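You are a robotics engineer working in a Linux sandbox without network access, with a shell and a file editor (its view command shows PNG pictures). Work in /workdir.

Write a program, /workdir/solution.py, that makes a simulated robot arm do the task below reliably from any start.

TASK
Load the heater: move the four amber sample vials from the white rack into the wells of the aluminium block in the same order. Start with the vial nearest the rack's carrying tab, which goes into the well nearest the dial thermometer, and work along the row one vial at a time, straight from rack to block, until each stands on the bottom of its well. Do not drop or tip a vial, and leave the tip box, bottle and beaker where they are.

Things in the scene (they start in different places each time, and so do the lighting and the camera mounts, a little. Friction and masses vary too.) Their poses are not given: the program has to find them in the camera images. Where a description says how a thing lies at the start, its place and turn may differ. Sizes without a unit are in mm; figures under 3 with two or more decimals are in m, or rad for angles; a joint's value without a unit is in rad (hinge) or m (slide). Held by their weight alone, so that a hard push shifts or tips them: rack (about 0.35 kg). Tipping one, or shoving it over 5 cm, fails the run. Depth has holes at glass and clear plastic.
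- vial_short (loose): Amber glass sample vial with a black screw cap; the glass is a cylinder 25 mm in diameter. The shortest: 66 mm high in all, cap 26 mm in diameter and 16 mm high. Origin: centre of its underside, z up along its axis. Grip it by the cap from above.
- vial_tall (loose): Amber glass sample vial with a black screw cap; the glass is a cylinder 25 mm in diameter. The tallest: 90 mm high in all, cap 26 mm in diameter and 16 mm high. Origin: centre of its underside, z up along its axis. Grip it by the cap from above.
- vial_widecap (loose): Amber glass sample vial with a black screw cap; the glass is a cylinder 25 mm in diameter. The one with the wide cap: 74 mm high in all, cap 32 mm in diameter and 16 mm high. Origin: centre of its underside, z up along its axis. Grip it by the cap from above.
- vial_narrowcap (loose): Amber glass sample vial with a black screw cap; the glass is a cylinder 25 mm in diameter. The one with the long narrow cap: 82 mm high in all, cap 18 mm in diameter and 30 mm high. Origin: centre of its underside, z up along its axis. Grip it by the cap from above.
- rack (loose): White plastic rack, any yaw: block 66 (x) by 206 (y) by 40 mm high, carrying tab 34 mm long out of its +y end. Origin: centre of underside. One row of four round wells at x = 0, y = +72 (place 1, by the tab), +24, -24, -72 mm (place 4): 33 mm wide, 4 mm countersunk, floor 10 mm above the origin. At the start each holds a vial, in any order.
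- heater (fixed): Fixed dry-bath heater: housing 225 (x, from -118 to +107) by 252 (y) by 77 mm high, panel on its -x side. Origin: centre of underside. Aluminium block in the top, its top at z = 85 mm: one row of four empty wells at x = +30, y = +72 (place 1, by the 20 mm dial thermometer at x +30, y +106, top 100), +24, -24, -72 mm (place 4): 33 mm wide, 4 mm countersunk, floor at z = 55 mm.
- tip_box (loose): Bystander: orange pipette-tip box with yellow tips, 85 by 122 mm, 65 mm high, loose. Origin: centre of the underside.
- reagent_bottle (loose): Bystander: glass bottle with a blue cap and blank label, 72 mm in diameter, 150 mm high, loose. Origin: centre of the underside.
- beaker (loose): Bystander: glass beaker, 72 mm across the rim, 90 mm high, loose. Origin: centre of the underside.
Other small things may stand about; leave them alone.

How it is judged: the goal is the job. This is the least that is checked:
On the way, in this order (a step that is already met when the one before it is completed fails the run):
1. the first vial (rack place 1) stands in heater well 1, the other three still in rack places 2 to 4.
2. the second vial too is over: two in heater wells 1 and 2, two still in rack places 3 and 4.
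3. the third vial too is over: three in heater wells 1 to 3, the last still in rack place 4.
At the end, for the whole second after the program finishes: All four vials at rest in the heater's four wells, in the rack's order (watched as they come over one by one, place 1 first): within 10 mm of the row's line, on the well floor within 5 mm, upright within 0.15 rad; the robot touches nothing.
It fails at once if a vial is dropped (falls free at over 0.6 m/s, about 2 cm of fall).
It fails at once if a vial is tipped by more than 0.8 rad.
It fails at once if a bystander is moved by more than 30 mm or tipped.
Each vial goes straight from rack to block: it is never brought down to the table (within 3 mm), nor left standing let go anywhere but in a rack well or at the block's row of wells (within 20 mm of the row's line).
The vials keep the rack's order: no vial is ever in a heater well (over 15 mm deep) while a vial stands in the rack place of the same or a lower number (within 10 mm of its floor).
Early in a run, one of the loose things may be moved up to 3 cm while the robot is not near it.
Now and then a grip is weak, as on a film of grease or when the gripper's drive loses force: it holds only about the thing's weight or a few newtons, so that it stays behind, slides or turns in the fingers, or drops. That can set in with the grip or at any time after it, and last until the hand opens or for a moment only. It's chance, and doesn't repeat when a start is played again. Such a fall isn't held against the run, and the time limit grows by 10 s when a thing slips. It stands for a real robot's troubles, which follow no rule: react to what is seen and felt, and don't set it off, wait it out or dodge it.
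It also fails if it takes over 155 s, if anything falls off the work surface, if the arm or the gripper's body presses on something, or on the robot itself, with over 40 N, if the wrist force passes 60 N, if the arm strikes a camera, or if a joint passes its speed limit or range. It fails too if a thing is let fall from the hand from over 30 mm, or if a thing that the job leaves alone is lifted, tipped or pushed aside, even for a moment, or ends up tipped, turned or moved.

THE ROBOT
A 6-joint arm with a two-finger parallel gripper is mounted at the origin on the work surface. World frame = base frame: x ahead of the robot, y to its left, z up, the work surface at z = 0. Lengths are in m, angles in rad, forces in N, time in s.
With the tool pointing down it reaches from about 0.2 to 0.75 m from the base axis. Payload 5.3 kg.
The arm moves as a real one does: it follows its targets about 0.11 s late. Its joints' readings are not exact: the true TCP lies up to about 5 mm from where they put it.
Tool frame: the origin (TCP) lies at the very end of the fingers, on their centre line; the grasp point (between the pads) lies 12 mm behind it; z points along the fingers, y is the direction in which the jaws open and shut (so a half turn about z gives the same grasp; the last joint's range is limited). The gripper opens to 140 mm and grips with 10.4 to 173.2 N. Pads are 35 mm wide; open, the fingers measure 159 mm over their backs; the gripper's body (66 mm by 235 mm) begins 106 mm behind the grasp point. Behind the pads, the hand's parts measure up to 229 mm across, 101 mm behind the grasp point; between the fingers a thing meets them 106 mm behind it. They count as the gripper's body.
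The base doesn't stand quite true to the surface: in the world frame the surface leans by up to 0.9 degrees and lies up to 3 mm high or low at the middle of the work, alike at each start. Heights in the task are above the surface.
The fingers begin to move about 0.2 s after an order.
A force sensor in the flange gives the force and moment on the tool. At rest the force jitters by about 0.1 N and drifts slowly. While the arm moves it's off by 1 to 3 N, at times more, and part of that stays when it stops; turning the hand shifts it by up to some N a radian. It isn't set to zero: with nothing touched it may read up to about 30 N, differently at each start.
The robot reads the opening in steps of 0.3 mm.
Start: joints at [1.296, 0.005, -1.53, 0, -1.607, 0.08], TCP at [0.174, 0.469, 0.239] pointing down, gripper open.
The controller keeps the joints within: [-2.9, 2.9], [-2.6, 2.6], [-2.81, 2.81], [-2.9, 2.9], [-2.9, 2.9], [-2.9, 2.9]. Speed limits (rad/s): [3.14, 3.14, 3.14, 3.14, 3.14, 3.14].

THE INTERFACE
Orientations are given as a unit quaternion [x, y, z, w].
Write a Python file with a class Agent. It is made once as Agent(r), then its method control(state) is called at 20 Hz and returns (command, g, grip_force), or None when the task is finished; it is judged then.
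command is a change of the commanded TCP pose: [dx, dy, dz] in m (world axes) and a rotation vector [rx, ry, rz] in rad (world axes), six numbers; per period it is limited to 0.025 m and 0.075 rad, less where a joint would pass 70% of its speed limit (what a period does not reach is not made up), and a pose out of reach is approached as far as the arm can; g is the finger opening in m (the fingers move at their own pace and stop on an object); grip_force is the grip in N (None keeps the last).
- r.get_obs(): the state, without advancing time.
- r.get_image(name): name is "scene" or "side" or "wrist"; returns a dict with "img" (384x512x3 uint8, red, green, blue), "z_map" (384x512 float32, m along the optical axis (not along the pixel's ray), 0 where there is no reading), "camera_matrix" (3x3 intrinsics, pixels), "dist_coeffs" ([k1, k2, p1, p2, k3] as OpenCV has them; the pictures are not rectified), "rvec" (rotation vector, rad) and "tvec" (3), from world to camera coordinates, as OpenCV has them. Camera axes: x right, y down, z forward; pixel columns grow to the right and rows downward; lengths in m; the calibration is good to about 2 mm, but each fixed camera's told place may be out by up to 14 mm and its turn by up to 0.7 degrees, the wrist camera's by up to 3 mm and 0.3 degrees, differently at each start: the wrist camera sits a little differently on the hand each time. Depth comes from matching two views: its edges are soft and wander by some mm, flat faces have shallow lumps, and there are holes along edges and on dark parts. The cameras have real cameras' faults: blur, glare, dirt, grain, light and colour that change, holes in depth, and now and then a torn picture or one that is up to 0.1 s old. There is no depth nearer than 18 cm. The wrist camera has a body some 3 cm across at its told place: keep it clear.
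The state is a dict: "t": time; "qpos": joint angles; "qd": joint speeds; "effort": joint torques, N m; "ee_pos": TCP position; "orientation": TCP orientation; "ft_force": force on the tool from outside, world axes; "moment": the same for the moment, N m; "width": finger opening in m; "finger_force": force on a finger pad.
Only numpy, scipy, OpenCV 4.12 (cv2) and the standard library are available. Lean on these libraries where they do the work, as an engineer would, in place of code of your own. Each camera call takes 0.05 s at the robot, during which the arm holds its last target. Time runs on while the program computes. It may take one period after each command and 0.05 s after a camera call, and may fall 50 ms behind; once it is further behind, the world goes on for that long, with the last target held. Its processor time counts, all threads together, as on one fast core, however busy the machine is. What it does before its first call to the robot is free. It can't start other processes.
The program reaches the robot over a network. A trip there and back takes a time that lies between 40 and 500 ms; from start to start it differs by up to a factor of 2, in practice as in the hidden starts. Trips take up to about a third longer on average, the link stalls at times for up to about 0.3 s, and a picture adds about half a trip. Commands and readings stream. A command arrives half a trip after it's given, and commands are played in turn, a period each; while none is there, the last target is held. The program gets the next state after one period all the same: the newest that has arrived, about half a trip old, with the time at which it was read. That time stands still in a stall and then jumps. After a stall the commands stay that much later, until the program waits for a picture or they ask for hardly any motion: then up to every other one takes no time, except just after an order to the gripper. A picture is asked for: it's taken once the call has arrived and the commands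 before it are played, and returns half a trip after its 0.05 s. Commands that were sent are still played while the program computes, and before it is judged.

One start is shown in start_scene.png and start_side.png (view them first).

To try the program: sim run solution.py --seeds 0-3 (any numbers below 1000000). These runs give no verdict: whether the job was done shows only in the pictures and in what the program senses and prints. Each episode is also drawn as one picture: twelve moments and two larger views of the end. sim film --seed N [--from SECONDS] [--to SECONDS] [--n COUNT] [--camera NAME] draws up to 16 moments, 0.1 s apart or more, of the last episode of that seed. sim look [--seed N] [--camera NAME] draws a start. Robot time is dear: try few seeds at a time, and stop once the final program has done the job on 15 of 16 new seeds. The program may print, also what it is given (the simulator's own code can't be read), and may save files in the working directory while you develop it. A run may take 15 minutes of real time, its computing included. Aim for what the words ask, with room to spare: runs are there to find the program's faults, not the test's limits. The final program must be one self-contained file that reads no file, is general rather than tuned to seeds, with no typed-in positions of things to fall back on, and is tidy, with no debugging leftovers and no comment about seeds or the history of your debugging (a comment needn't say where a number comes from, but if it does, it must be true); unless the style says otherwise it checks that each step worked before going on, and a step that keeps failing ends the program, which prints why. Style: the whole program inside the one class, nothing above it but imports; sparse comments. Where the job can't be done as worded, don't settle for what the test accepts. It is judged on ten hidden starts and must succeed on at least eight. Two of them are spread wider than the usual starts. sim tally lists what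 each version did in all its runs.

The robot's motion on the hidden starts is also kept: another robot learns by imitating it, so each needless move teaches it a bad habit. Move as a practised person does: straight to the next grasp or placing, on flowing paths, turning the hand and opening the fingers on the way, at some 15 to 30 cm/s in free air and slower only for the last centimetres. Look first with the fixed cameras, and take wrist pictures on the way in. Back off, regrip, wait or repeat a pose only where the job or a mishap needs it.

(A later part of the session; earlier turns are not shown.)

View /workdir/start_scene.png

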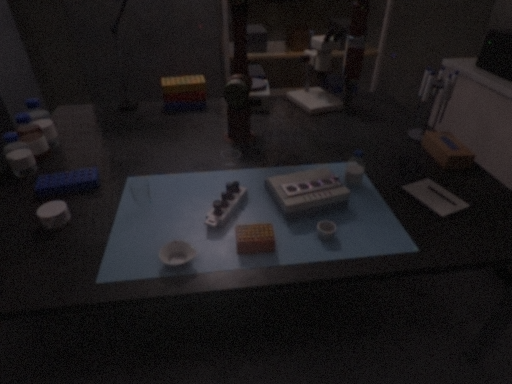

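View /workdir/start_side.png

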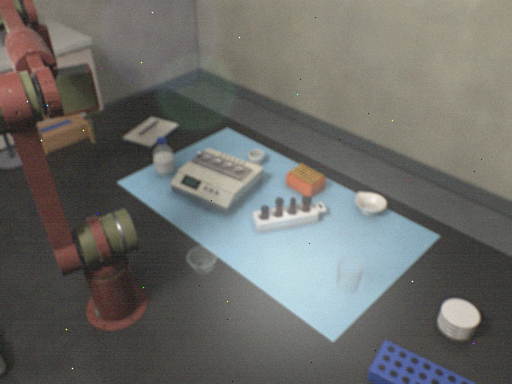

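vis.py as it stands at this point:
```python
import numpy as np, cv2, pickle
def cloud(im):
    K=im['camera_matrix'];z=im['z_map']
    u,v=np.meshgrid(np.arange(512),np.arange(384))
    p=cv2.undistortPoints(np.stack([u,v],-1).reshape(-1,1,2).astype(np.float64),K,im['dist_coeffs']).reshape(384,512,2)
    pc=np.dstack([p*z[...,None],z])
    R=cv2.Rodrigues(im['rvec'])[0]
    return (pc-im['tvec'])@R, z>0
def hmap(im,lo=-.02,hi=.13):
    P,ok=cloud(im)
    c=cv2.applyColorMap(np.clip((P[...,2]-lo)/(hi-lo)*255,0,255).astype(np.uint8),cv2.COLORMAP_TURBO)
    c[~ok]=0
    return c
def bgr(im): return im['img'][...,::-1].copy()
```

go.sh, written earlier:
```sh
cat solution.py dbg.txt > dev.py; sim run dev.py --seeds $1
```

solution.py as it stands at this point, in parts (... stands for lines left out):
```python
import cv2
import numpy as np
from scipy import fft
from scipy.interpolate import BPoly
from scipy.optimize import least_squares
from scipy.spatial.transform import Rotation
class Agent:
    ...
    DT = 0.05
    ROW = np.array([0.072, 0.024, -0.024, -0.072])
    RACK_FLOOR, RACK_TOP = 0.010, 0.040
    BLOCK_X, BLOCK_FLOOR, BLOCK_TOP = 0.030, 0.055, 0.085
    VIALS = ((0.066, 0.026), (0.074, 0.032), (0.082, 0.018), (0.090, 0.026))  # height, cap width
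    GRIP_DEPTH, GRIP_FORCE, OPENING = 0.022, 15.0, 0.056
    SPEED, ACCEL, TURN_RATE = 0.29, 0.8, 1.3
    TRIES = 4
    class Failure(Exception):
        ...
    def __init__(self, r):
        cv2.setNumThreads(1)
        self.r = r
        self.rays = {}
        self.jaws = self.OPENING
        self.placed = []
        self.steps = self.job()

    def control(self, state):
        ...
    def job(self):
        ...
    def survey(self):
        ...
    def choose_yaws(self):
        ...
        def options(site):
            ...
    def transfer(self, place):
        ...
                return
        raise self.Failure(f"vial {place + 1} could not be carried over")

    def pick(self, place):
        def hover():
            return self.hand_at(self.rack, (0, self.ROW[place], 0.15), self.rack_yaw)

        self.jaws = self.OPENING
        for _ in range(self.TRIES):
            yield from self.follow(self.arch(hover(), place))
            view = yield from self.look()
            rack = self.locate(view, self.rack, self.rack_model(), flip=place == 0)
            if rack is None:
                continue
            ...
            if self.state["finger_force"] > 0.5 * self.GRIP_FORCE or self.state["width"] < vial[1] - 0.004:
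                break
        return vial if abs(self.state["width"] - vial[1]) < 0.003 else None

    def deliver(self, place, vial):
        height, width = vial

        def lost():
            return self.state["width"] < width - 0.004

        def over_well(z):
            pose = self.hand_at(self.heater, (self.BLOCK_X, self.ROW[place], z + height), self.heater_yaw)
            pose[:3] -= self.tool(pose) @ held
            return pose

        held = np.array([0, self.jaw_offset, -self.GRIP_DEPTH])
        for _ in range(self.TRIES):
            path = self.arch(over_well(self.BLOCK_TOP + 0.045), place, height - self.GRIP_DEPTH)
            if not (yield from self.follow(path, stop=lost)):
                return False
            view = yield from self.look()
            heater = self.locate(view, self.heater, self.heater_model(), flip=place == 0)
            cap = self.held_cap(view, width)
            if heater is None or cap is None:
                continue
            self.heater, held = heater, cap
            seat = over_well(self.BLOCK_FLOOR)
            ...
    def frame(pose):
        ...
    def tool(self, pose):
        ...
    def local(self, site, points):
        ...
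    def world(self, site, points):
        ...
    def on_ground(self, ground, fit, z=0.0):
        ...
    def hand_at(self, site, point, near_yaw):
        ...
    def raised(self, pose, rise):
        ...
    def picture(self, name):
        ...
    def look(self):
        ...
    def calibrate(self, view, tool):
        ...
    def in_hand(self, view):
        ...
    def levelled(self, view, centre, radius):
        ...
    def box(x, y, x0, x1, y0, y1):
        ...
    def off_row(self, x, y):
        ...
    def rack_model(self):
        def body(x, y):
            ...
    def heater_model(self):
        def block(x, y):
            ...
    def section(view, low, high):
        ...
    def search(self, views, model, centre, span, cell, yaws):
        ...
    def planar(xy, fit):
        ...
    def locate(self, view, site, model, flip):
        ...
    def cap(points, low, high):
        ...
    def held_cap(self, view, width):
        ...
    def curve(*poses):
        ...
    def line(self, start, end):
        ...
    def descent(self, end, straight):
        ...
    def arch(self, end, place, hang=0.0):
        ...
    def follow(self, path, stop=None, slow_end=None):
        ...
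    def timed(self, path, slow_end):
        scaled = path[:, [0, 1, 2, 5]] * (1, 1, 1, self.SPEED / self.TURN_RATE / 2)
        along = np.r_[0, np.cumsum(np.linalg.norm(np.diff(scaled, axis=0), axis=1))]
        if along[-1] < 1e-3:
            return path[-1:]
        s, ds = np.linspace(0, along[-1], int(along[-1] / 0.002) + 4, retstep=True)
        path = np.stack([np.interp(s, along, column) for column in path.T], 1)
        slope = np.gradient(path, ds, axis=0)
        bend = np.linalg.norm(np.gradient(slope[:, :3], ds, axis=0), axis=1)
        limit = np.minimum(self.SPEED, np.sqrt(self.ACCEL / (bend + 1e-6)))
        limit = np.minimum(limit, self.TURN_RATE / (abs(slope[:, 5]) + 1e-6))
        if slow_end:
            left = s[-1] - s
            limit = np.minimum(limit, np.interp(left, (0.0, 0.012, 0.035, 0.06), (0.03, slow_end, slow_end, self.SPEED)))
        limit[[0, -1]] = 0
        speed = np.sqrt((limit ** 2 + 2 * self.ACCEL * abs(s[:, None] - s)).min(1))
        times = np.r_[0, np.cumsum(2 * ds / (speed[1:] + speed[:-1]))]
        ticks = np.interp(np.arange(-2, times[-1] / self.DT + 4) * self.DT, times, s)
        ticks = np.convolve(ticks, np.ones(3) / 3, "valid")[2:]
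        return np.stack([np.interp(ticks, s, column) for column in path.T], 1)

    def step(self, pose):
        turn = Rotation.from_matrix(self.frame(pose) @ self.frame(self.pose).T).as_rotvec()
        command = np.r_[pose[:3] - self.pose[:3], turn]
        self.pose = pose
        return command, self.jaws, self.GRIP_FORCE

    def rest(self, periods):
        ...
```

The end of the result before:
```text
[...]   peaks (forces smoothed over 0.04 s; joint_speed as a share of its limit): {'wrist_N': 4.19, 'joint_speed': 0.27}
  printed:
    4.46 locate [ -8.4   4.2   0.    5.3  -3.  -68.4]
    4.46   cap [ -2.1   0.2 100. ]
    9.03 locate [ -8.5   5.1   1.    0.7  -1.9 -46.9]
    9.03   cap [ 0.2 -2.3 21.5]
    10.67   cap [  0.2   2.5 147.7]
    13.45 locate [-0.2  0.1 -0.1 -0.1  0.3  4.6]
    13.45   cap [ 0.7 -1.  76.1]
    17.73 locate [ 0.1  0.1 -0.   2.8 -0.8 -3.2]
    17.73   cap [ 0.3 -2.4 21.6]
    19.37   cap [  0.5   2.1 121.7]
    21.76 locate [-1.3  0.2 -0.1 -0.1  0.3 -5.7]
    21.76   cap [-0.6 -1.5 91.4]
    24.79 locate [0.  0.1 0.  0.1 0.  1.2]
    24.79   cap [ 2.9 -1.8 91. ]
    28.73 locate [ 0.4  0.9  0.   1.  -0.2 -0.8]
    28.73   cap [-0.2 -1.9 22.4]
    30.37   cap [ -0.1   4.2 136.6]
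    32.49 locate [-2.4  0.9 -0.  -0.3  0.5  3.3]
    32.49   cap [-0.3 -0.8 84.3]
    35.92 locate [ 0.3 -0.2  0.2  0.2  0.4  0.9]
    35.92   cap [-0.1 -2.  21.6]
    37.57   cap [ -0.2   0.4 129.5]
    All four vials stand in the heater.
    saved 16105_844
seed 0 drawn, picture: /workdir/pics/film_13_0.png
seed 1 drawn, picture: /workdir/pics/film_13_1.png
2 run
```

```bash
cd /workdir; cat > v3.py <<'E'
from vis import *
import sys
log,pics=pickle.load(open(sys.argv[1],'rb'))
ims=[p[2] for p in pics if p[0]=='wrist'][1:]
if len(sys.argv)>2: ims=ims[int(sys.argv[2]):int(sys.argv[3])]
def cr(a): return cv2.resize(a[110:280,186:326],None,fx=2,fy=2,interpolation=0)
t=[np.vstack([cr(bgr(i)),cr(hmap(i,0.0,.26))]) for i in ims]
while len(t)%7:t.append(t[0]*0)
cv2.imwrite('v.png',np.vstack([np.hstack(t[i:i+7]) for i in range(0,len(t),7)]))
E
cat > tr.py <<'E'
import pickle,sys,numpy as np
np.set_printoptions(precision=1,suppress=True,linewidth=200)
log,pics=pickle.load(open(sys.argv[1],'rb'));f0=log[0][0]['ft_force']
for st,p,j in log:
  if float(sys.argv[2])<=st['t']<=float(sys.argv[3]): print('%.2f'%st['t'],p[:3]*1e3,st['ee_pos']*1e3,'g%.0f w%.1f ff%.1f'%(j*1e3,st['width']*1e3,st['finger_force']),st['ft_force']-f0)
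E
python3 v3.py data/r16105_844.pkl; python3 tr.py data/r16105_844.pkl 21.7 24.9;  python3 tr.py data/r16105_844.pkl 28.7 31.5
```

View /workdir/v.png

View /workdir/pics/film_13_1.png

```text
21.71 [ 527.5 -111.1  144.9] [ 526.3 -107.6  148.1] g56 w55.9 ff0.0 [-0.7 -0.9  0.9]
21.76 [ 527.6 -111.   143.1] [ 526.2 -109.6  147.9] g56 w55.9 ff0.0 [ 0.3 -0.4  0.4]
22.09 [ 527.8 -110.9  140.1] [ 526.6 -110.7  145.8] g56 w55.9 ff0.0 [ 0.4  0.6 -0. ]
22.13 [ 528.1 -110.7  135.3] [ 526.7 -110.7  145.6] g56 w55.9 ff0.0 [ 0.5  0.7 -0.3]
22.19 [ 528.5 -110.4  128.3] [ 526.7 -110.7  145.5] g56 w55.9 ff0.0 [ 0.4  0.6 -0.1]
22.24 [ 528.9 -110.1  119.7] [ 526.7 -110.7  145.4] g56 w55.9 ff0.0 [0.4 0.4 0.2]
22.29 [ 529.1 -109.9  110.8] [ 526.7 -110.7  145.1] g56 w55.9 ff0.0 [-1.2  0.6  0.7]
22.33 [ 529.2 -109.7  102.8] [ 527.8 -110.8  144.6] g56 w55.9 ff0.0 [-0.1  0.4  0.6]
22.38 [ 529.2 -109.6   96.1] [ 529.8 -111.2  143.7] g56 w55.9 ff0.0 [ 0.6 -0.1  2.6]
22.43 [ 529.2 -109.5   90. ] [ 531.1 -111.4  140.4] g56 w55.9 ff0.0 [ 1.2 -0.1  2.8]
22.48 [ 529.2 -109.4   84. ] [ 531.5 -111.4  134.3] g56 w55.9 ff0.0 [ 0.6 -0.8  2.7]
22.54 [ 529.1 -109.3   78.2] [ 531.3 -111.4  124.6] g56 w55.9 ff0.0 [0.7 0.4 0.3]
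22.58 [ 529.1 -109.3   73.1] [ 531.  -111.4  117.2] g56 w55.9 ff0.0 [2.2 1.3 1. ]
22.64 [ 529.1 -109.2   69.1] [ 530.6 -111.3  107.5] g56 w55.9 ff0.0 [-0.5 -1.7  0.8]
22.69 [ 529.1 -109.2   66.6] [ 530.4 -111.3  100.1] g56 w55.9 ff0.0 [ 1.3 -1.3  0.8]
22.73 [ 529.1 -109.2   65.1] [ 530.1 -111.3   94.4] g56 w55.9 ff0.0 [ 0.5 -1.3 -0.3]
22.79 [ 529.1 -109.1   64.4] [ 529.9 -111.3   86.9] g56 w55.9 ff0.0 [-0.1 -0.2 -0.1]
22.84 [ 529.1 -109.1   64.2] [ 529.7 -110.9   80.9] g56 w55.9 ff0.0 [0.4 1.1 0.2]
22.88 [ 529.1 -109.1   64.2] [ 529.5 -110.6   76.4] g56 w55.9 ff0.0 [ 0.5  0.9 -0.5]
22.94 [ 529.1 -109.1   64.2] [ 529.3 -110.2   71.3] g0 w55.9 ff0.0 [0.5 1.  0. ]
22.98 [ 529.1 -109.1   64.2] [ 529.2 -110.    68.7] g0 w55.9 ff0.0 [ 0.6  0.1 -0. ]
23.03 [ 529.1 -109.1   64.2] [ 529.1 -109.7   66.6] g0 w55.9 ff0.0 [ 0.   0.7 -0.9]
23.09 [ 529.1 -109.1   64.2] [ 529.2 -109.5   65.4] g0 w55.9 ff0.0 [-0.1  1.2 -0.7]
23.14 [ 529.1 -109.1   64.2] [ 529.3 -109.3   65. ] g0 w55.9 ff0.0 [0.1 0.6 0.1]
23.19 [ 529.1 -109.1   64.2] [ 529.4 -109.2   64.9] g0 w55.9 ff0.0 [0.3 0.5 0.3]
23.23 [ 529.1 -109.1   64.2] [ 529.4 -109.1   64.9] g0 w55.9 ff0.0 [0.5 0.4 0.5]
23.28 [ 529.1 -109.1   64.2] [ 529.4 -109.1   64.9] g0 w55.9 ff0.0 [-0.   0.8  0.4]
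23.34 [ 529.1 -109.1   64.2] [ 529.4 -109.    64.8] g0 w51.3 ff0.0 [-0.1  0.4  0.2]
23.38 [ 529.1 -109.1   64.2] [ 529.4 -109.    64.8] g0 w41.9 ff0.0 [0.4 0.5 0.5]
23.44 [ 529.1 -109.1   64.2] [ 529.4 -108.9   64.8] g0 w25.8 ff0.0 [ 0.3  0.3 -0. ]
23.48 [ 529.1 -109.2   66. ] [ 529.4 -108.9   64.8] g0 w17.4 ff15.0 [0.3 0.4 0.6]
23.53 [ 529.1 -109.2   69. ] [ 529.4 -108.9   64.8] g0 w17.4 ff15.0 [0.4 0.3 0.5]
23.58 [ 529.1 -109.3   73.9] [ 529.3 -108.9   64.8] g0 w17.4 ff15.0 [0.2 0.6 0.5]
23.64 [ 529.2 -109.4   80.9] [ 529.4 -108.9   64.8] g0 w17.4 ff15.0 [0.3 0.3 0.8]
23.69 [ 529.2 -109.5   89.9] [ 529.3 -108.9   64.7] g0 w17.8 ff4.4 [0.1 0.7 0.5]
23.73 [ 529.2 -109.7  100.9] [ 529.3 -108.9   64.7] g0 w17.8 ff1.5 [0.3 0.6 0.2]
23.78 [ 529.3 -109.9  113.7] [ 529.3 -108.9   64.7] g0 w18.1 ff1.2 [0.3 0.7 0.4]
23.83 [ 529.3 -109.9  127.6] [ 529.  -108.9   64.8] g0 w18.1 ff1.1 [ 1.5 -0.1 -1.8]
23.88 [ 529.4 -109.4  142. ] [ 527.4 -108.6   66.6] g0 w18.1 ff1.1 [ 0.   1.1 -3.8]
23.94 [ 529.6 -107.8  155.6] [ 526.2 -108.4   72.9] g0 w18.1 ff1.1 [ 0.7  0.7 -3.2]
23.99 [ 530.  -104.9  167.7] [ 526.5 -108.4   81.6] g0 w17.8 ff1.1 [ 1.5  2.8 -1.7]
24.03 [ 530.5 -100.5  178. ] [ 526.9 -108.5   90.3] g0 w15.7 ff0.0 [ 1.7  0.7 -1.9]
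24.09 [ 529.8 -102.2  177.9] [ 527.5 -108.5  104.5] g56 w4.7 ff0.0 [-0.4  1.2 -1.2]
24.13 [ 528.9 -104.6  177.4] [ 527.9 -108.6  115.6] g56 w2.0 ff0.0 [-1.4  1.   0.3]
24.18 [ 527.8 -107.6  175.6] [ 528.4 -108.4  129.6] g56 w0.7 ff0.0 [ 0.1 -0.7  1.5]
24.23 [ 527.  -109.8  171.5] [ 529.  -107.4  143.3] g56 w0.3 ff0.0 [-0.3 -0.3  0.9]
24.27 [ 526.6 -110.7  165.5] [ 529.5 -105.6  154. ] g56 w0.3 ff0.0 [ 1.9 -1.6  2.7]
24.33 [ 526.5 -111.   158.8] [ 530.3 -102.8  166. ] g56 w0.3 ff0.0 [ 1.6 -0.3  4.7]
24.38 [ 526.4 -111.   152.7] [ 530.4 -102.5  171.2] g56 w0.3 ff0.0 [ 0.3 -0.9  2.3]
24.44 [ 526.4 -110.9  148.5] [ 529.5 -102.6  172.9] g56 w0.3 ff0.0 [-0.9  1.8 -0.8]
24.49 [ 526.4 -110.9  146.1] [ 529.3 -104.3  173.5] g56 w5.4 ff0.0 [2.9 0.9 0.9]
24.54 [ 526.4 -110.9  145.1] [ 527.6 -105.9  172.1] g56 w16.8 ff0.0 [-0.3 -0.4  1.8]
24.58 [ 526.4 -110.9  144.8] [ 526.9 -107.1  168.7] g56 w28.1 ff0.0 [-0.1  0.2  1. ]
24.63 [ 526.4 -110.9  144.8] [ 526.9 -108.1  163.2] g56 w42.5 ff0.0 [-0.3  0.2 -1.1]
24.68 [ 526.4 -110.9  144.8] [ 526.8 -108.7  157.8] g56 w51.3 ff0.0 [ 0.6  0.8 -0.8]
24.73 [ 526.4 -110.9  144.8] [ 526.7 -109.1  153.4] g56 w54.3 ff0.0 [ 1.1  0.9 -1.3]
24.79 [ 526.4 -110.7  143. ] [ 526.6 -109.4  150.1] g56 w55.6 ff0.0 [ 0.7  0.4 -1.4]
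28.73 [558.9 185.3 186.6] [559.9 186.1 194.5] g0 w17.4 ff15.0 [ 0.5  1.6 -1.3]
29.06 [559.  185.5 183.6] [559.2 185.8 189.4] g0 w17.4 ff15.0 [ 1.5  1.6 -0.9]
29.12 [559.1 185.8 178.7] [559.1 185.8 189.2] g0 w17.4 ff15.0 [ 1.7  1.9 -0.7]
29.16 [559.1 186.1 171.8] [559.1 185.7 189.1] g0 w17.4 ff15.0 [ 1.8  2.  -0.9]
29.22 [559.2 186.4 163.9] [559.  185.7 189. ] g0 w17.4 ff15.0 [ 1.2  1.8 -0.1]
29.26 [559.2 186.5 156.4] [559.1 185.8 188.5] g0 w17.4 ff15.0 [1.2 1.7 0.1]
29.31 [559.2 186.6 150.4] [559.2 185.8 186.8] g0 w17.4 ff15.0 [0.6 0.6 1.2]
29.36 [559.2 186.7 145.8] [559.3 186.1 183.7] g0 w17.4 ff15.0 [1.8 1.2 1.4]
29.42 [559.2 186.7 141.7] [559.4 186.4 178. ] g0 w17.4 ff15.0 [1.7 2.1 0.4]
29.46 [559.1 186.8 137.7] [559.4 186.6 173. ] g0 w17.4 ff15.0 [1.6 1.5 1. ]
29.51 [559.1 186.8 133.7] [559.4 186.8 166. ] g0 w17.4 ff15.0 [ 1.2  1.7 -1.3]
29.56 [559.1 186.9 129.7] [559.2 186.9 158.8] g0 w17.4 ff15.0 [ 3.   1.5 -1.4]
29.62 [559.1 186.9 125.8] [558.9 186.9 151.4] g0 w17.4 ff15.0 [ 1.8  1.1 -1.7]
29.67 [559.1 187.  122.2] [558.8 187.  146.3] g0 w17.4 ff15.0 [ 2.8  1.6 -1.2]
29.71 [559.1 187.  119.1] [558.9 187.  142.7] g0 w17.4 ff15.0 [ 2.3  1.2 -0.5]
29.77 [559.1 187.1 116.7] [559.  187.1 138. ] g0 w17.4 ff15.0 [ 0.2  1.4 -0.7]
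29.81 [559.1 187.1 114.9] [559.1 187.2 134.8] g0 w17.4 ff15.0 [ 0.8  1.3 -0.9]
29.86 [559.1 187.1 113.7] [559.2 187.3 130.9] g0 w17.4 ff15.0 [2.2 1.6 0.5]
29.91 [559.1 187.1 113.2] [559.2 187.3 127.1] g0 w17.4 ff15.0 [ 1.6  0.7 -0.8]
29.96 [559.1 187.1 112.9] [559.2 187.3 123.6] g0 w17.4 ff15.0 [ 2.3  1.7 -1.2]
30.01 [559.1 187.1 112.9] [559.1 187.3 120.4] g0 w17.4 ff15.0 [ 2.   1.6 -0.4]
30.05 [559.1 187.1 112.9] [559.1 187.4 118.2] g0 w17.4 ff15.0 [ 0.7  1.2 -0.2]
30.11 [559.1 187.1 112.9] [559.1 187.4 115.9] g0 w17.4 ff15.0 [ 0.7  1.2 -0.5]
30.17 [559.1 187.1 112.9] [559.1 187.4 114.5] g56 w17.4 ff15.0 [ 1.1  1.5 -1.1]
30.22 [559.1 187.1 112.9] [559.1 187.4 113.8] g56 w17.4 ff15.0 [ 1.3  1.8 -0.9]
30.27 [559.1 187.1 112.9] [559.2 187.4 113.5] g56 w17.4 ff15.0 [ 1.5  1.7 -0.7]
30.31 [559.1 187.1 112.9] [559.2 187.4 113.5] g56 w17.4 ff15.0 [ 1.1  1.6 -0.5]
30.37 [559.1 187.1 114.7] [559.3 187.5 113.5] g56 w17.4 ff15.0 [ 1.5  1.6 -0.5]
30.69 [559.1 187.  117.7] [559.3 187.5 113.5] g56 w51.6 ff0.0 [ 1.3  1.8 -0.1]
30.75 [559.1 187.  122.6] [559.3 187.5 113.5] g56 w54.6 ff0.0 [ 1.1  1.8 -0.1]
30.80 [559.1 186.9 129.5] [559.3 187.5 113.5] g56 w55.6 ff0.0 [ 1.4  1.8 -0. ]
30.85 [559.1 186.8 137. ] [559.3 187.5 113.5] g56 w55.9 ff0.0 [1.2 1.7 0. ]
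30.89 [559.2 186.7 144.1] [559.3 187.5 113.5] g56 w55.9 ff0.0 [1.3 2.  0. ]
30.95 [559.1 185.8 149.6] [559.3 187.5 113.5] g56 w55.9 ff0.0 [ 1.3  1.8 -0.4]
31.00 [558.9 182.8 153.6] [558.7 187.2 114.6] g56 w55.9 ff0.0 [ 1.5  0.8 -2.2]
31.04 [558.6 177.5 156.4] [557.9 186.9 117.4] g56 w55.9 ff0.0 [ 0.4  1.  -2.2]
31.10 [558.1 170.  158.5] [557.3 186.7 123.7] g56 w55.9 ff0.0 [ 2.2  1.5 -3. ]
31.13 [557.4 160.4 160. ] [557.4 186.7 128.4] g56 w55.9 ff0.0 [ 1.5  1.  -2.1]
31.19 [556.6 148.8 161.3] [557.9 187.  137.2] g56 w55.9 ff0.0 [2.  2.2 0.9]
31.24 [555.7 135.6 162.3] [558.2 187.  143.8] g56 w55.9 ff0.0 [1.  3.8 1.6]
31.29 [554.8 121.5 162.9] [558.1 185.2 149. ] g56 w55.9 ff0.0 [1.7 4.3 1.2]
31.35 [553.8 107.1 163.4] [557.9 179.9 153.8] g56 w55.9 ff0.0 [ 0.1  3.4 -0.4]
31.39 [552.8  92.8 163.8] [558.7 174.3 157.4] g56 w55.9 ff0.0 [-0.4  4.   0.8]
31.45 [551.8  78.4 164. ] [560.  163.9 162. ] g56 w55.9 ff0.0 [0.5 2.6 2.3]
31.50 [550.9  64.  164.1] [559.9 152.4 164.3] g56 w55.9 ff0.0 [0.5 3.4 2.3]
```

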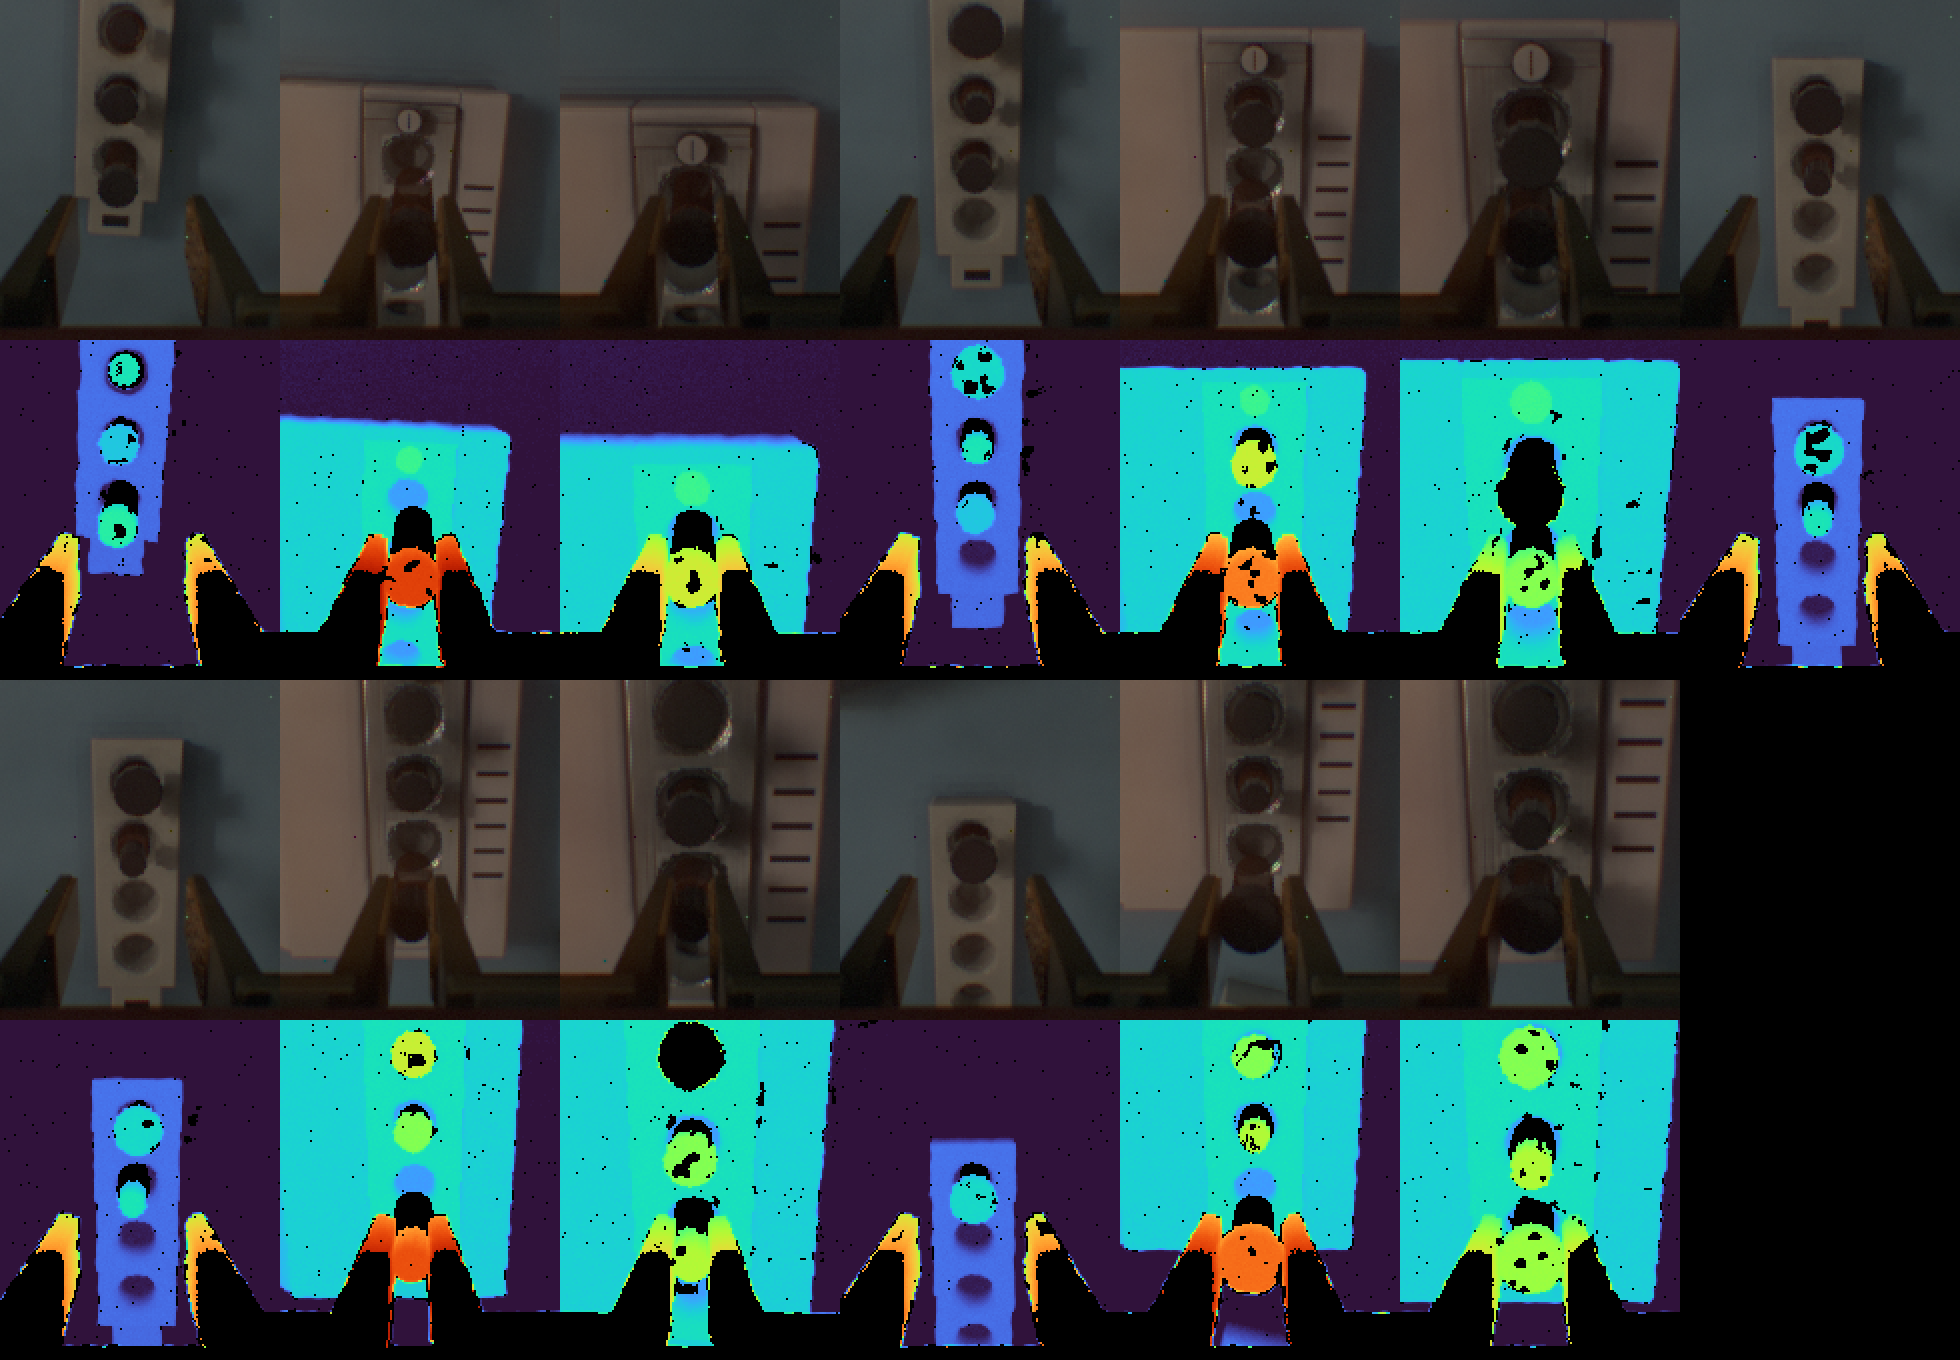

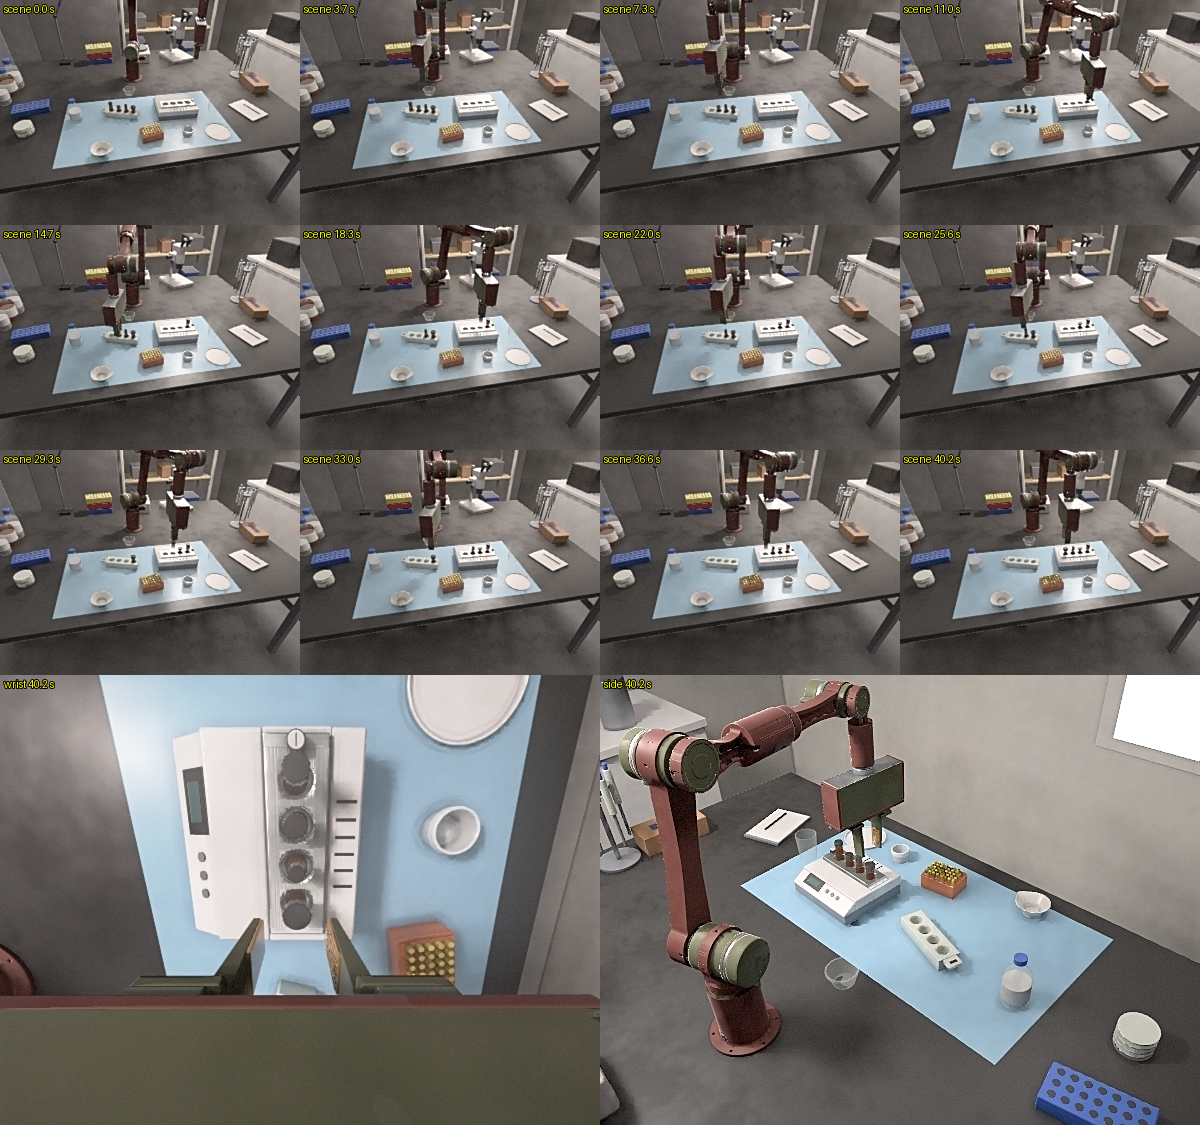

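```bash
cd /workdir; python3 - <<'E'
s=open('solution.py').read()
def rep(a,b):
    global s
    assert a in s,a
    s=s.replace(a,b)
rep('''        self.jaws = self.OPENING
        self.placed''','''        self.jaws, self.force = self.OPENING, self.GRIP_FORCE
        self.placed''')
rep("return command, self.jaws, self.GRIP_FORCE","return command, self.jaws, self.force")
rep('''        def lost():
''','''        def lost():
            if self.state["finger_force"] < 0.5 * self.GRIP_FORCE:
                self.force = 60.0
''')
rep('''        self.jaws = self.OPENING
        for _''','''        self.jaws, self.force = self.OPENING, self.GRIP_FORCE
        for _''')
rep('''            seat = over_well(''','''            self.force = self.GRIP_FORCE
            seat = over_well(''')
rep('''        limit[[0, -1]] = 0''','''        limit = np.minimum(limit, np.sqrt(self.ACCEL * s + 1e-5))
        limit[[0, -1]] = 0''')
open('solution.py','w').write(s)
E
cat > sl.py <<'E'
import pickle,sys,numpy as np
for f in sys.argv[1:]:
  log,pics=pickle.load(open(f,'rb'));held=False;out=[];last=None
  for st,p,j in log:
    if j>0: held=False;last=None
    elif st['finger_force']>10: held=True
    if held:
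      v=(round(st['finger_force']),round(st['width']*500))
      if v!=last: out.append(('\n  ' if last is None else '')+'%.2f z%.0f ff%.1f w%.1f |'%(st['t'],st['ee_pos'][2]*1e3,st['finger_force'],st['width']*1e3))
      last=v
  print(f,*out)
E
mkdir -p old; mv data/r* old/; sh go.sh 2-7 | grep -v drawn; python3 sl.py data/r*
```

```text
seed 2: ran (39.63 s, 0.14 s of it while the program computed)
  peaks (forces smoothed over 0.04 s; joint_speed as a share of its limit): {'wrist_N': 3.93, 'joint_speed': 0.36}
  printed:
    3.63 locate [-1.5 -5.7 -0.7  5.9 -1.8 49.6]
    3.63   cap [ 0.4 -1.2 84.1]
    7.54 locate [ -7.7 -10.3  -2.3   5.6  -2.   32.8]
    7.54   cap [-0.   0.4 21.5]
    9.35   cap [  0.   -0.3 129.6]
    11.69 locate [-0.4  0.2 -0.1 -0.5  0.2 -0.7]
    11.69   cap [ 0.6 -1.1 75.9]
    16.14 locate [ 0.6 -0.1  0.1  0.4 -0.6 -2.2]
    16.14   cap [-0.8  0.1 21.6]
    17.88   cap [ -0.1   1.7 121.6]
    20.61 locate [-0.3 -0.8 -0.1 -0.3  0.3 -0.4]
    20.61   cap [ 0.8 -1.8 91. ]
    25.30 locate [ 0.7  0.1  0.2  0.1 -0.3  1.3]
    25.30   cap [-0.6  0.5 22.1]
    27.07   cap [  0.3   4.7 137.1]
    30.02 locate [-0.7 -0.1 -0.  -0.5  0.1 -0.7]
    30.02   cap [ 0.1  0.7 99.9]
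    34.98 locate [ 0.5 -0.   0.1  0.1 -0.2  0.9]
    34.98   cap [-0.3  0.3 19.3]
    36.73   cap [  0.    1.2 145.5]
    All four vials stand in the heater.
    saved 16254_263
seed 3: ran (39.11 s, 0.09 s of it while the program computed)
  peaks (forces smoothed over 0.04 s; joint_speed as a share of its limit): {'wrist_N': 3.95, 'joint_speed': 0.38}
  printed:
    4.08 locate [ -8.2   3.   -0.2   3.6  -5.2 -10.4]
    4.08   cap [-1.6  0.3 76.2]
    8.43 locate [ -7.7  10.6   1.    3.6  -2.3 -37.7]
    8.43   cap [ 1.   0.  19.3]
    10.15   cap [ -0.2   2.2 121.8]
    12.92 locate [ 0.4 -0.3 -0.   0.1 -0.2 -0.8]
    12.92   cap [ 0.4  2.9 91.3]
    17.23 locate [-0.2  0.6  0.1  0.7 -0.  -5.4]
    17.23   cap [-0.6 -0.  21.8]
    18.95   cap [ -0.5   5.2 137.3]
    21.72 locate [ 0.3  0.3 -0.1 -0.  -0.1 -2.1]
    21.72   cap [ 1.1  1.4 99.9]
    25.93 locate [ 0.5  0.3  0.1 -0.1  0.3  1.2]
    25.93   cap [ 0.8  0.  21.6]
    27.65   cap [ -0.1   2.5 145.5]
    30.42 locate [ 0.3  0.1 -0.1 -0.  -0.2  0.3]
    30.42   cap [ 2.   0.8 84.3]
    34.63 locate [ 0.2 -0.3  0.2 -0.1  0.1 -2.5]
    34.63   cap [ 0.2  0.1 21.3]
    36.35   cap [  0.1   0.2 129.5]
    All four vials stand in the heater.
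    saved 16259_3064
seed 4: ran (42.69 s, 0.18 s of it while the program computed)
  peaks (forces smoothed over 0.04 s; joint_speed as a share of its limit): {'wrist_N': 4.51, 'joint_speed': 0.32}
  printed:
    3.97 locate [  8.2   4.6   0.2   7.1  -3.3 -19.9]
    3.97   cap [-0.1  0.7 91.1]
    7.38 locate [-0.   0.2  0.  -0.3  0.3  3.5]
    7.38   cap [ 3.8  0.4 91.1]
    11.31 locate [  8.4   6.5  -1.    5.6  -2.8 -37.2]
    11.31   cap [ 0.4  0.5 22.1]
    13.07   cap [ -0.5   4.6 135.1]
    15.36 locate [ -1.   -0.8  -0.1  -1.6  -0.2 -18. ]
    15.36   cap [ 1.3  0.5 84.2]
    19.68 locate [ 0.2 -0.5  0.   0.  -0.   0.5]
    19.68   cap [-0.8  0.3 18.8]
    21.41   cap [ -0.1  -0.1 129.3]
    23.98 locate [-0.5 -0.3  0.  -1.2 -0.3  2.8]
    23.98   cap [ 1.5 -2.  99.8]
    28.41 locate [ 0.5  0.2  0.  -0.1 -0.2  2.6]
    28.41   cap [ 0.   0.1 21.5]
    30.14   cap [ -0.6   1.6 145.3]
    33.03 locate [-0.9  0.3 -0.  -0.8 -0.3  2.5]
    33.03   cap [ 2.2  0.4 76.1]
    38.06 locate [ 0.2  0.   0.  -0.1 -0.3 -0.6]
    38.06   cap [-0.1  0.1 21.3]
    39.92   cap [ -0.5   0.  121.6]
    All four vials stand in the heater.
    saved 16275_7822
seed 5: ran (40.23 s, 0.28 s of it while the program computed)
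  peaks (forces smoothed over 0.04 s; joint_speed as a share of its limit): {'wrist_N': 3.52, 'joint_speed': 0.23}
  printed:
    4.53 locate [  3.4   7.9  -1.3   6.   -1.8 -44.8]
    4.53   cap [ 2.   2.6 84.3]
    9.04 locate [ 4.7  9.4 -0.2  1.7 -0.4 30.2]
    9.04   cap [-0.8  0.4 21.2]
    10.78   cap [  0.2   0.2 129.8]
    13.67 locate [-0.1 -0.4  0.2 -0.  -0.2  0.8]
    13.67   cap [ 2.1  3.1 90.7]
    18.11 locate [ 0.1  0.1  0.1  1.  -0.3 -2.7]
    18.11   cap [ 0.5  0.4 21.8]
    19.79   cap [  0.    5.5 137.6]
    22.62 locate [ 0.8 -0.3  0.1 -0.1 -0.5  1.1]
    22.62   cap [-0.4  1.6 99.8]
    26.87 locate [ 0.6  0.1  0.1  0.9  0.1 -2.6]
    26.87   cap [ 0.3  0.4 21.3]
    28.53   cap [  0.2   0.2 145.3]
    31.32 locate [ 0.  -0.3  0.2  0.  -0.7 -3. ]
    31.32   cap [-1.2  2.7 76.3]
    35.60 locate [ 0.5  0.3  0.2  0.7 -0.1  1.1]
    35.60   cap [-0.1  0.9 21. ]
    37.19   cap [  1.2   0.2 120.7]
    All four vials stand in the heater.
    saved 16256_1300
seed 6: ran (40.35 s, 0.12 s of it while the program computed)
  peaks (forces smoothed over 0.04 s; joint_speed as a share of its limit): {'wrist_N': 4.37, 'joint_speed': 0.32}
  printed:
    3.49 locate [-6.3 -0.6  0.5  2.3  0.4 -8.7]
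    3.49   cap [-0.6 -0.2 76.1]
    8.32 locate [-8.4  2.5 -0.5  4.9 -1.7 43.3]
    8.32   cap [-0.5  0.9 14.4]
    10.03   cap [  0.1   1.1 121.8]
    12.62 locate [-0.4 -0.4  0.   1.  -0.2  5.4]
    12.62   cap [ 2.5  2.2 99.8]
    17.05 locate [ 0.5 -0.5  0.1 -0.  -0.4 -0. ]
    17.05   cap [ 0.2  0.9 19.9]
    18.94   cap [ -0.3   0.4 145.4]
    21.66 locate [ 0.3  0.1  0.   0.5 -0.3 -0.5]
    21.66   cap [-1.   2.7 90.9]
    26.58 locate [ 0.3  0.6  0.1 -0.  -0.3 -2.7]
    26.58   cap [-0.5  0.9 22.1]
    28.27   cap [ -0.5   5.2 137.3]
    31.08 locate [ 0.2 -0.1  0.1  0.4 -0.1 -0.6]
    31.08   cap [-1.4  0.4 84.2]
    35.89 locate [ 0.3 -0.  -0.1  0.2 -0.1  0.6]
    35.89   cap [-0.6  0.9 21.4]
    37.60   cap [ -0.1   0.  129.5]
    All four vials stand in the heater.
    saved 16329_3157
seed 7: ran (41.98 s)
  peaks (forces smoothed over 0.04 s; joint_speed as a share of its limit): {'wrist_N': 2.7, 'joint_speed': 0.43}
  printed:
    4.57 locate [  8.2 -10.9  -3.9  10.1   0.  -27.6]
    4.57   cap [-0.2  0.6 99.7]
    9.48 locate [  9.4 -11.2  -1.6  10.9  -0.7  26.3]
    9.48   cap [ 0.6 -0.5 21.4]
    11.21   cap [  1.   -2.2 145.4]
    14.73 locate [ 0.3 -0.   0.   0.1  0.2 -2. ]
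    14.73   cap [-0.4  1.5 91.1]
    19.48 locate [0.4 0.  0.4 0.6 0.4 0.4]
    19.48   cap [-0.1 -0.5 21.6]
    21.15   cap [ -0.4  -4.9 137.7]
    24.20 locate [ 0.1 -0.2  0.  -0.   0.   3.5]
    24.20   cap [ 0.8  2.  76.1]
    28.82 locate [ 0.3 -0.3  0.3 -0.6  0.3  1.8]
    28.82   cap [-0.2 -0.5 20.9]
    30.50   cap [ -0.1  -1.6 121.7]
    33.31 locate [-0.   0.  -0.1 -0.1  0.2  2.1]
    33.31   cap [-1.5  2.  84.2]
    37.62 locate [-0.2  0.2  0.4 -0.   0.1  3.6]
    37.62   cap [-0.7 -0.5 21.1]
    39.29   cap [  0.5   0.2 129.6]
    All four vials stand in the heater.
    saved 16326_1815
6 run
data/r16254_263.pkl 
  5.49 z60 ff15.0 w31.5 | 5.74 z60 ff14.4 w31.5 | 
  13.63 z52 ff15.0 w25.5 | 
  22.61 z68 ff15.0 w17.8 | 
  31.88 z77 ff15.0 w25.5 | 32.07 z77 ff6.8 w25.8 | 32.12 z77 ff5.4 w25.8 | 32.38 z82 ff60.0 w24.8 | 35.48 z191 ff15.0 w25.5 |
data/r16256_1300.pkl 
  6.35 z56 ff15.0 w31.5 | 
  15.45 z62 ff17.6 w17.4 | 15.50 z62 ff15.0 w17.4 | 
  24.32 z71 ff15.0 w25.5 | 
  33.15 z48 ff15.0 w25.5 |
data/r16259_3064.pkl 
  5.93 z51 ff14.3 w25.5 | 5.98 z51 ff15.0 w25.5 | 6.13 z51 ff6.8 w25.8 | 6.18 z51 ff4.6 w25.8 | 6.23 z51 ff4.4 w25.8 | 6.43 z57 ff60.0 w24.8 | 8.85 z174 ff14.8 w25.5 | 
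  14.78 z65 ff15.0 w17.4 | 
  23.48 z73 ff15.0 w25.5 | 
  32.23 z57 ff15.0 w31.5 |
data/r16275_7822.pkl 
  6.07 z64 ff15.0 w17.4 | 6.28 z64 ff3.3 w17.8 | 6.33 z64 ff1.3 w17.8 | 6.72 z90 ff0.0 w17.1 | 
  9.25 z64 ff15.0 w17.4 | 
  17.18 z58 ff15.0 w31.5 | 17.48 z58 ff8.2 w31.8 | 17.53 z58 ff4.1 w31.8 | 17.67 z61 ff15.0 w31.5 | 17.72 z66 ff60.0 w31.2 | 17.78 z75 ff60.0 w30.8 | 20.11 z176 ff14.7 w31.5 | 
  25.72 z74 ff14.4 w25.5 | 25.76 z74 ff15.0 w25.5 | 
  34.97 z51 ff15.0 w25.5 |
data/r16326_1815.pkl 
  6.28 z72 ff15.0 w25.5 | 
  16.52 z63 ff17.4 w17.4 | 16.57 z63 ff15.0 w17.4 | 17.48 z148 ff7.9 w17.8 | 17.52 z156 ff7.1 w17.8 | 
  26.03 z49 ff15.0 w25.5 | 
  35.02 z57 ff15.0 w31.5 |
data/r16329_3157.pkl 
  5.47 z56 ff15.0 w25.5 | 6.28 z116 ff4.1 w25.8 | 6.32 z125 ff3.0 w25.8 | 6.37 z137 ff15.0 w25.5 | 6.42 z150 ff60.1 w24.8 | 8.72 z172 ff14.7 w25.5 | 
  14.42 z80 ff15.0 w25.5 | 14.61 z80 ff6.0 w25.8 | 14.66 z80 ff2.9 w25.8 | 14.86 z82 ff60.1 w25.1 | 14.91 z86 ff60.0 w24.8 | 17.64 z195 ff14.7 w25.5 | 
  23.62 z71 ff15.0 w17.4 | 
  32.94 z64 ff15.0 w31.5 |
```

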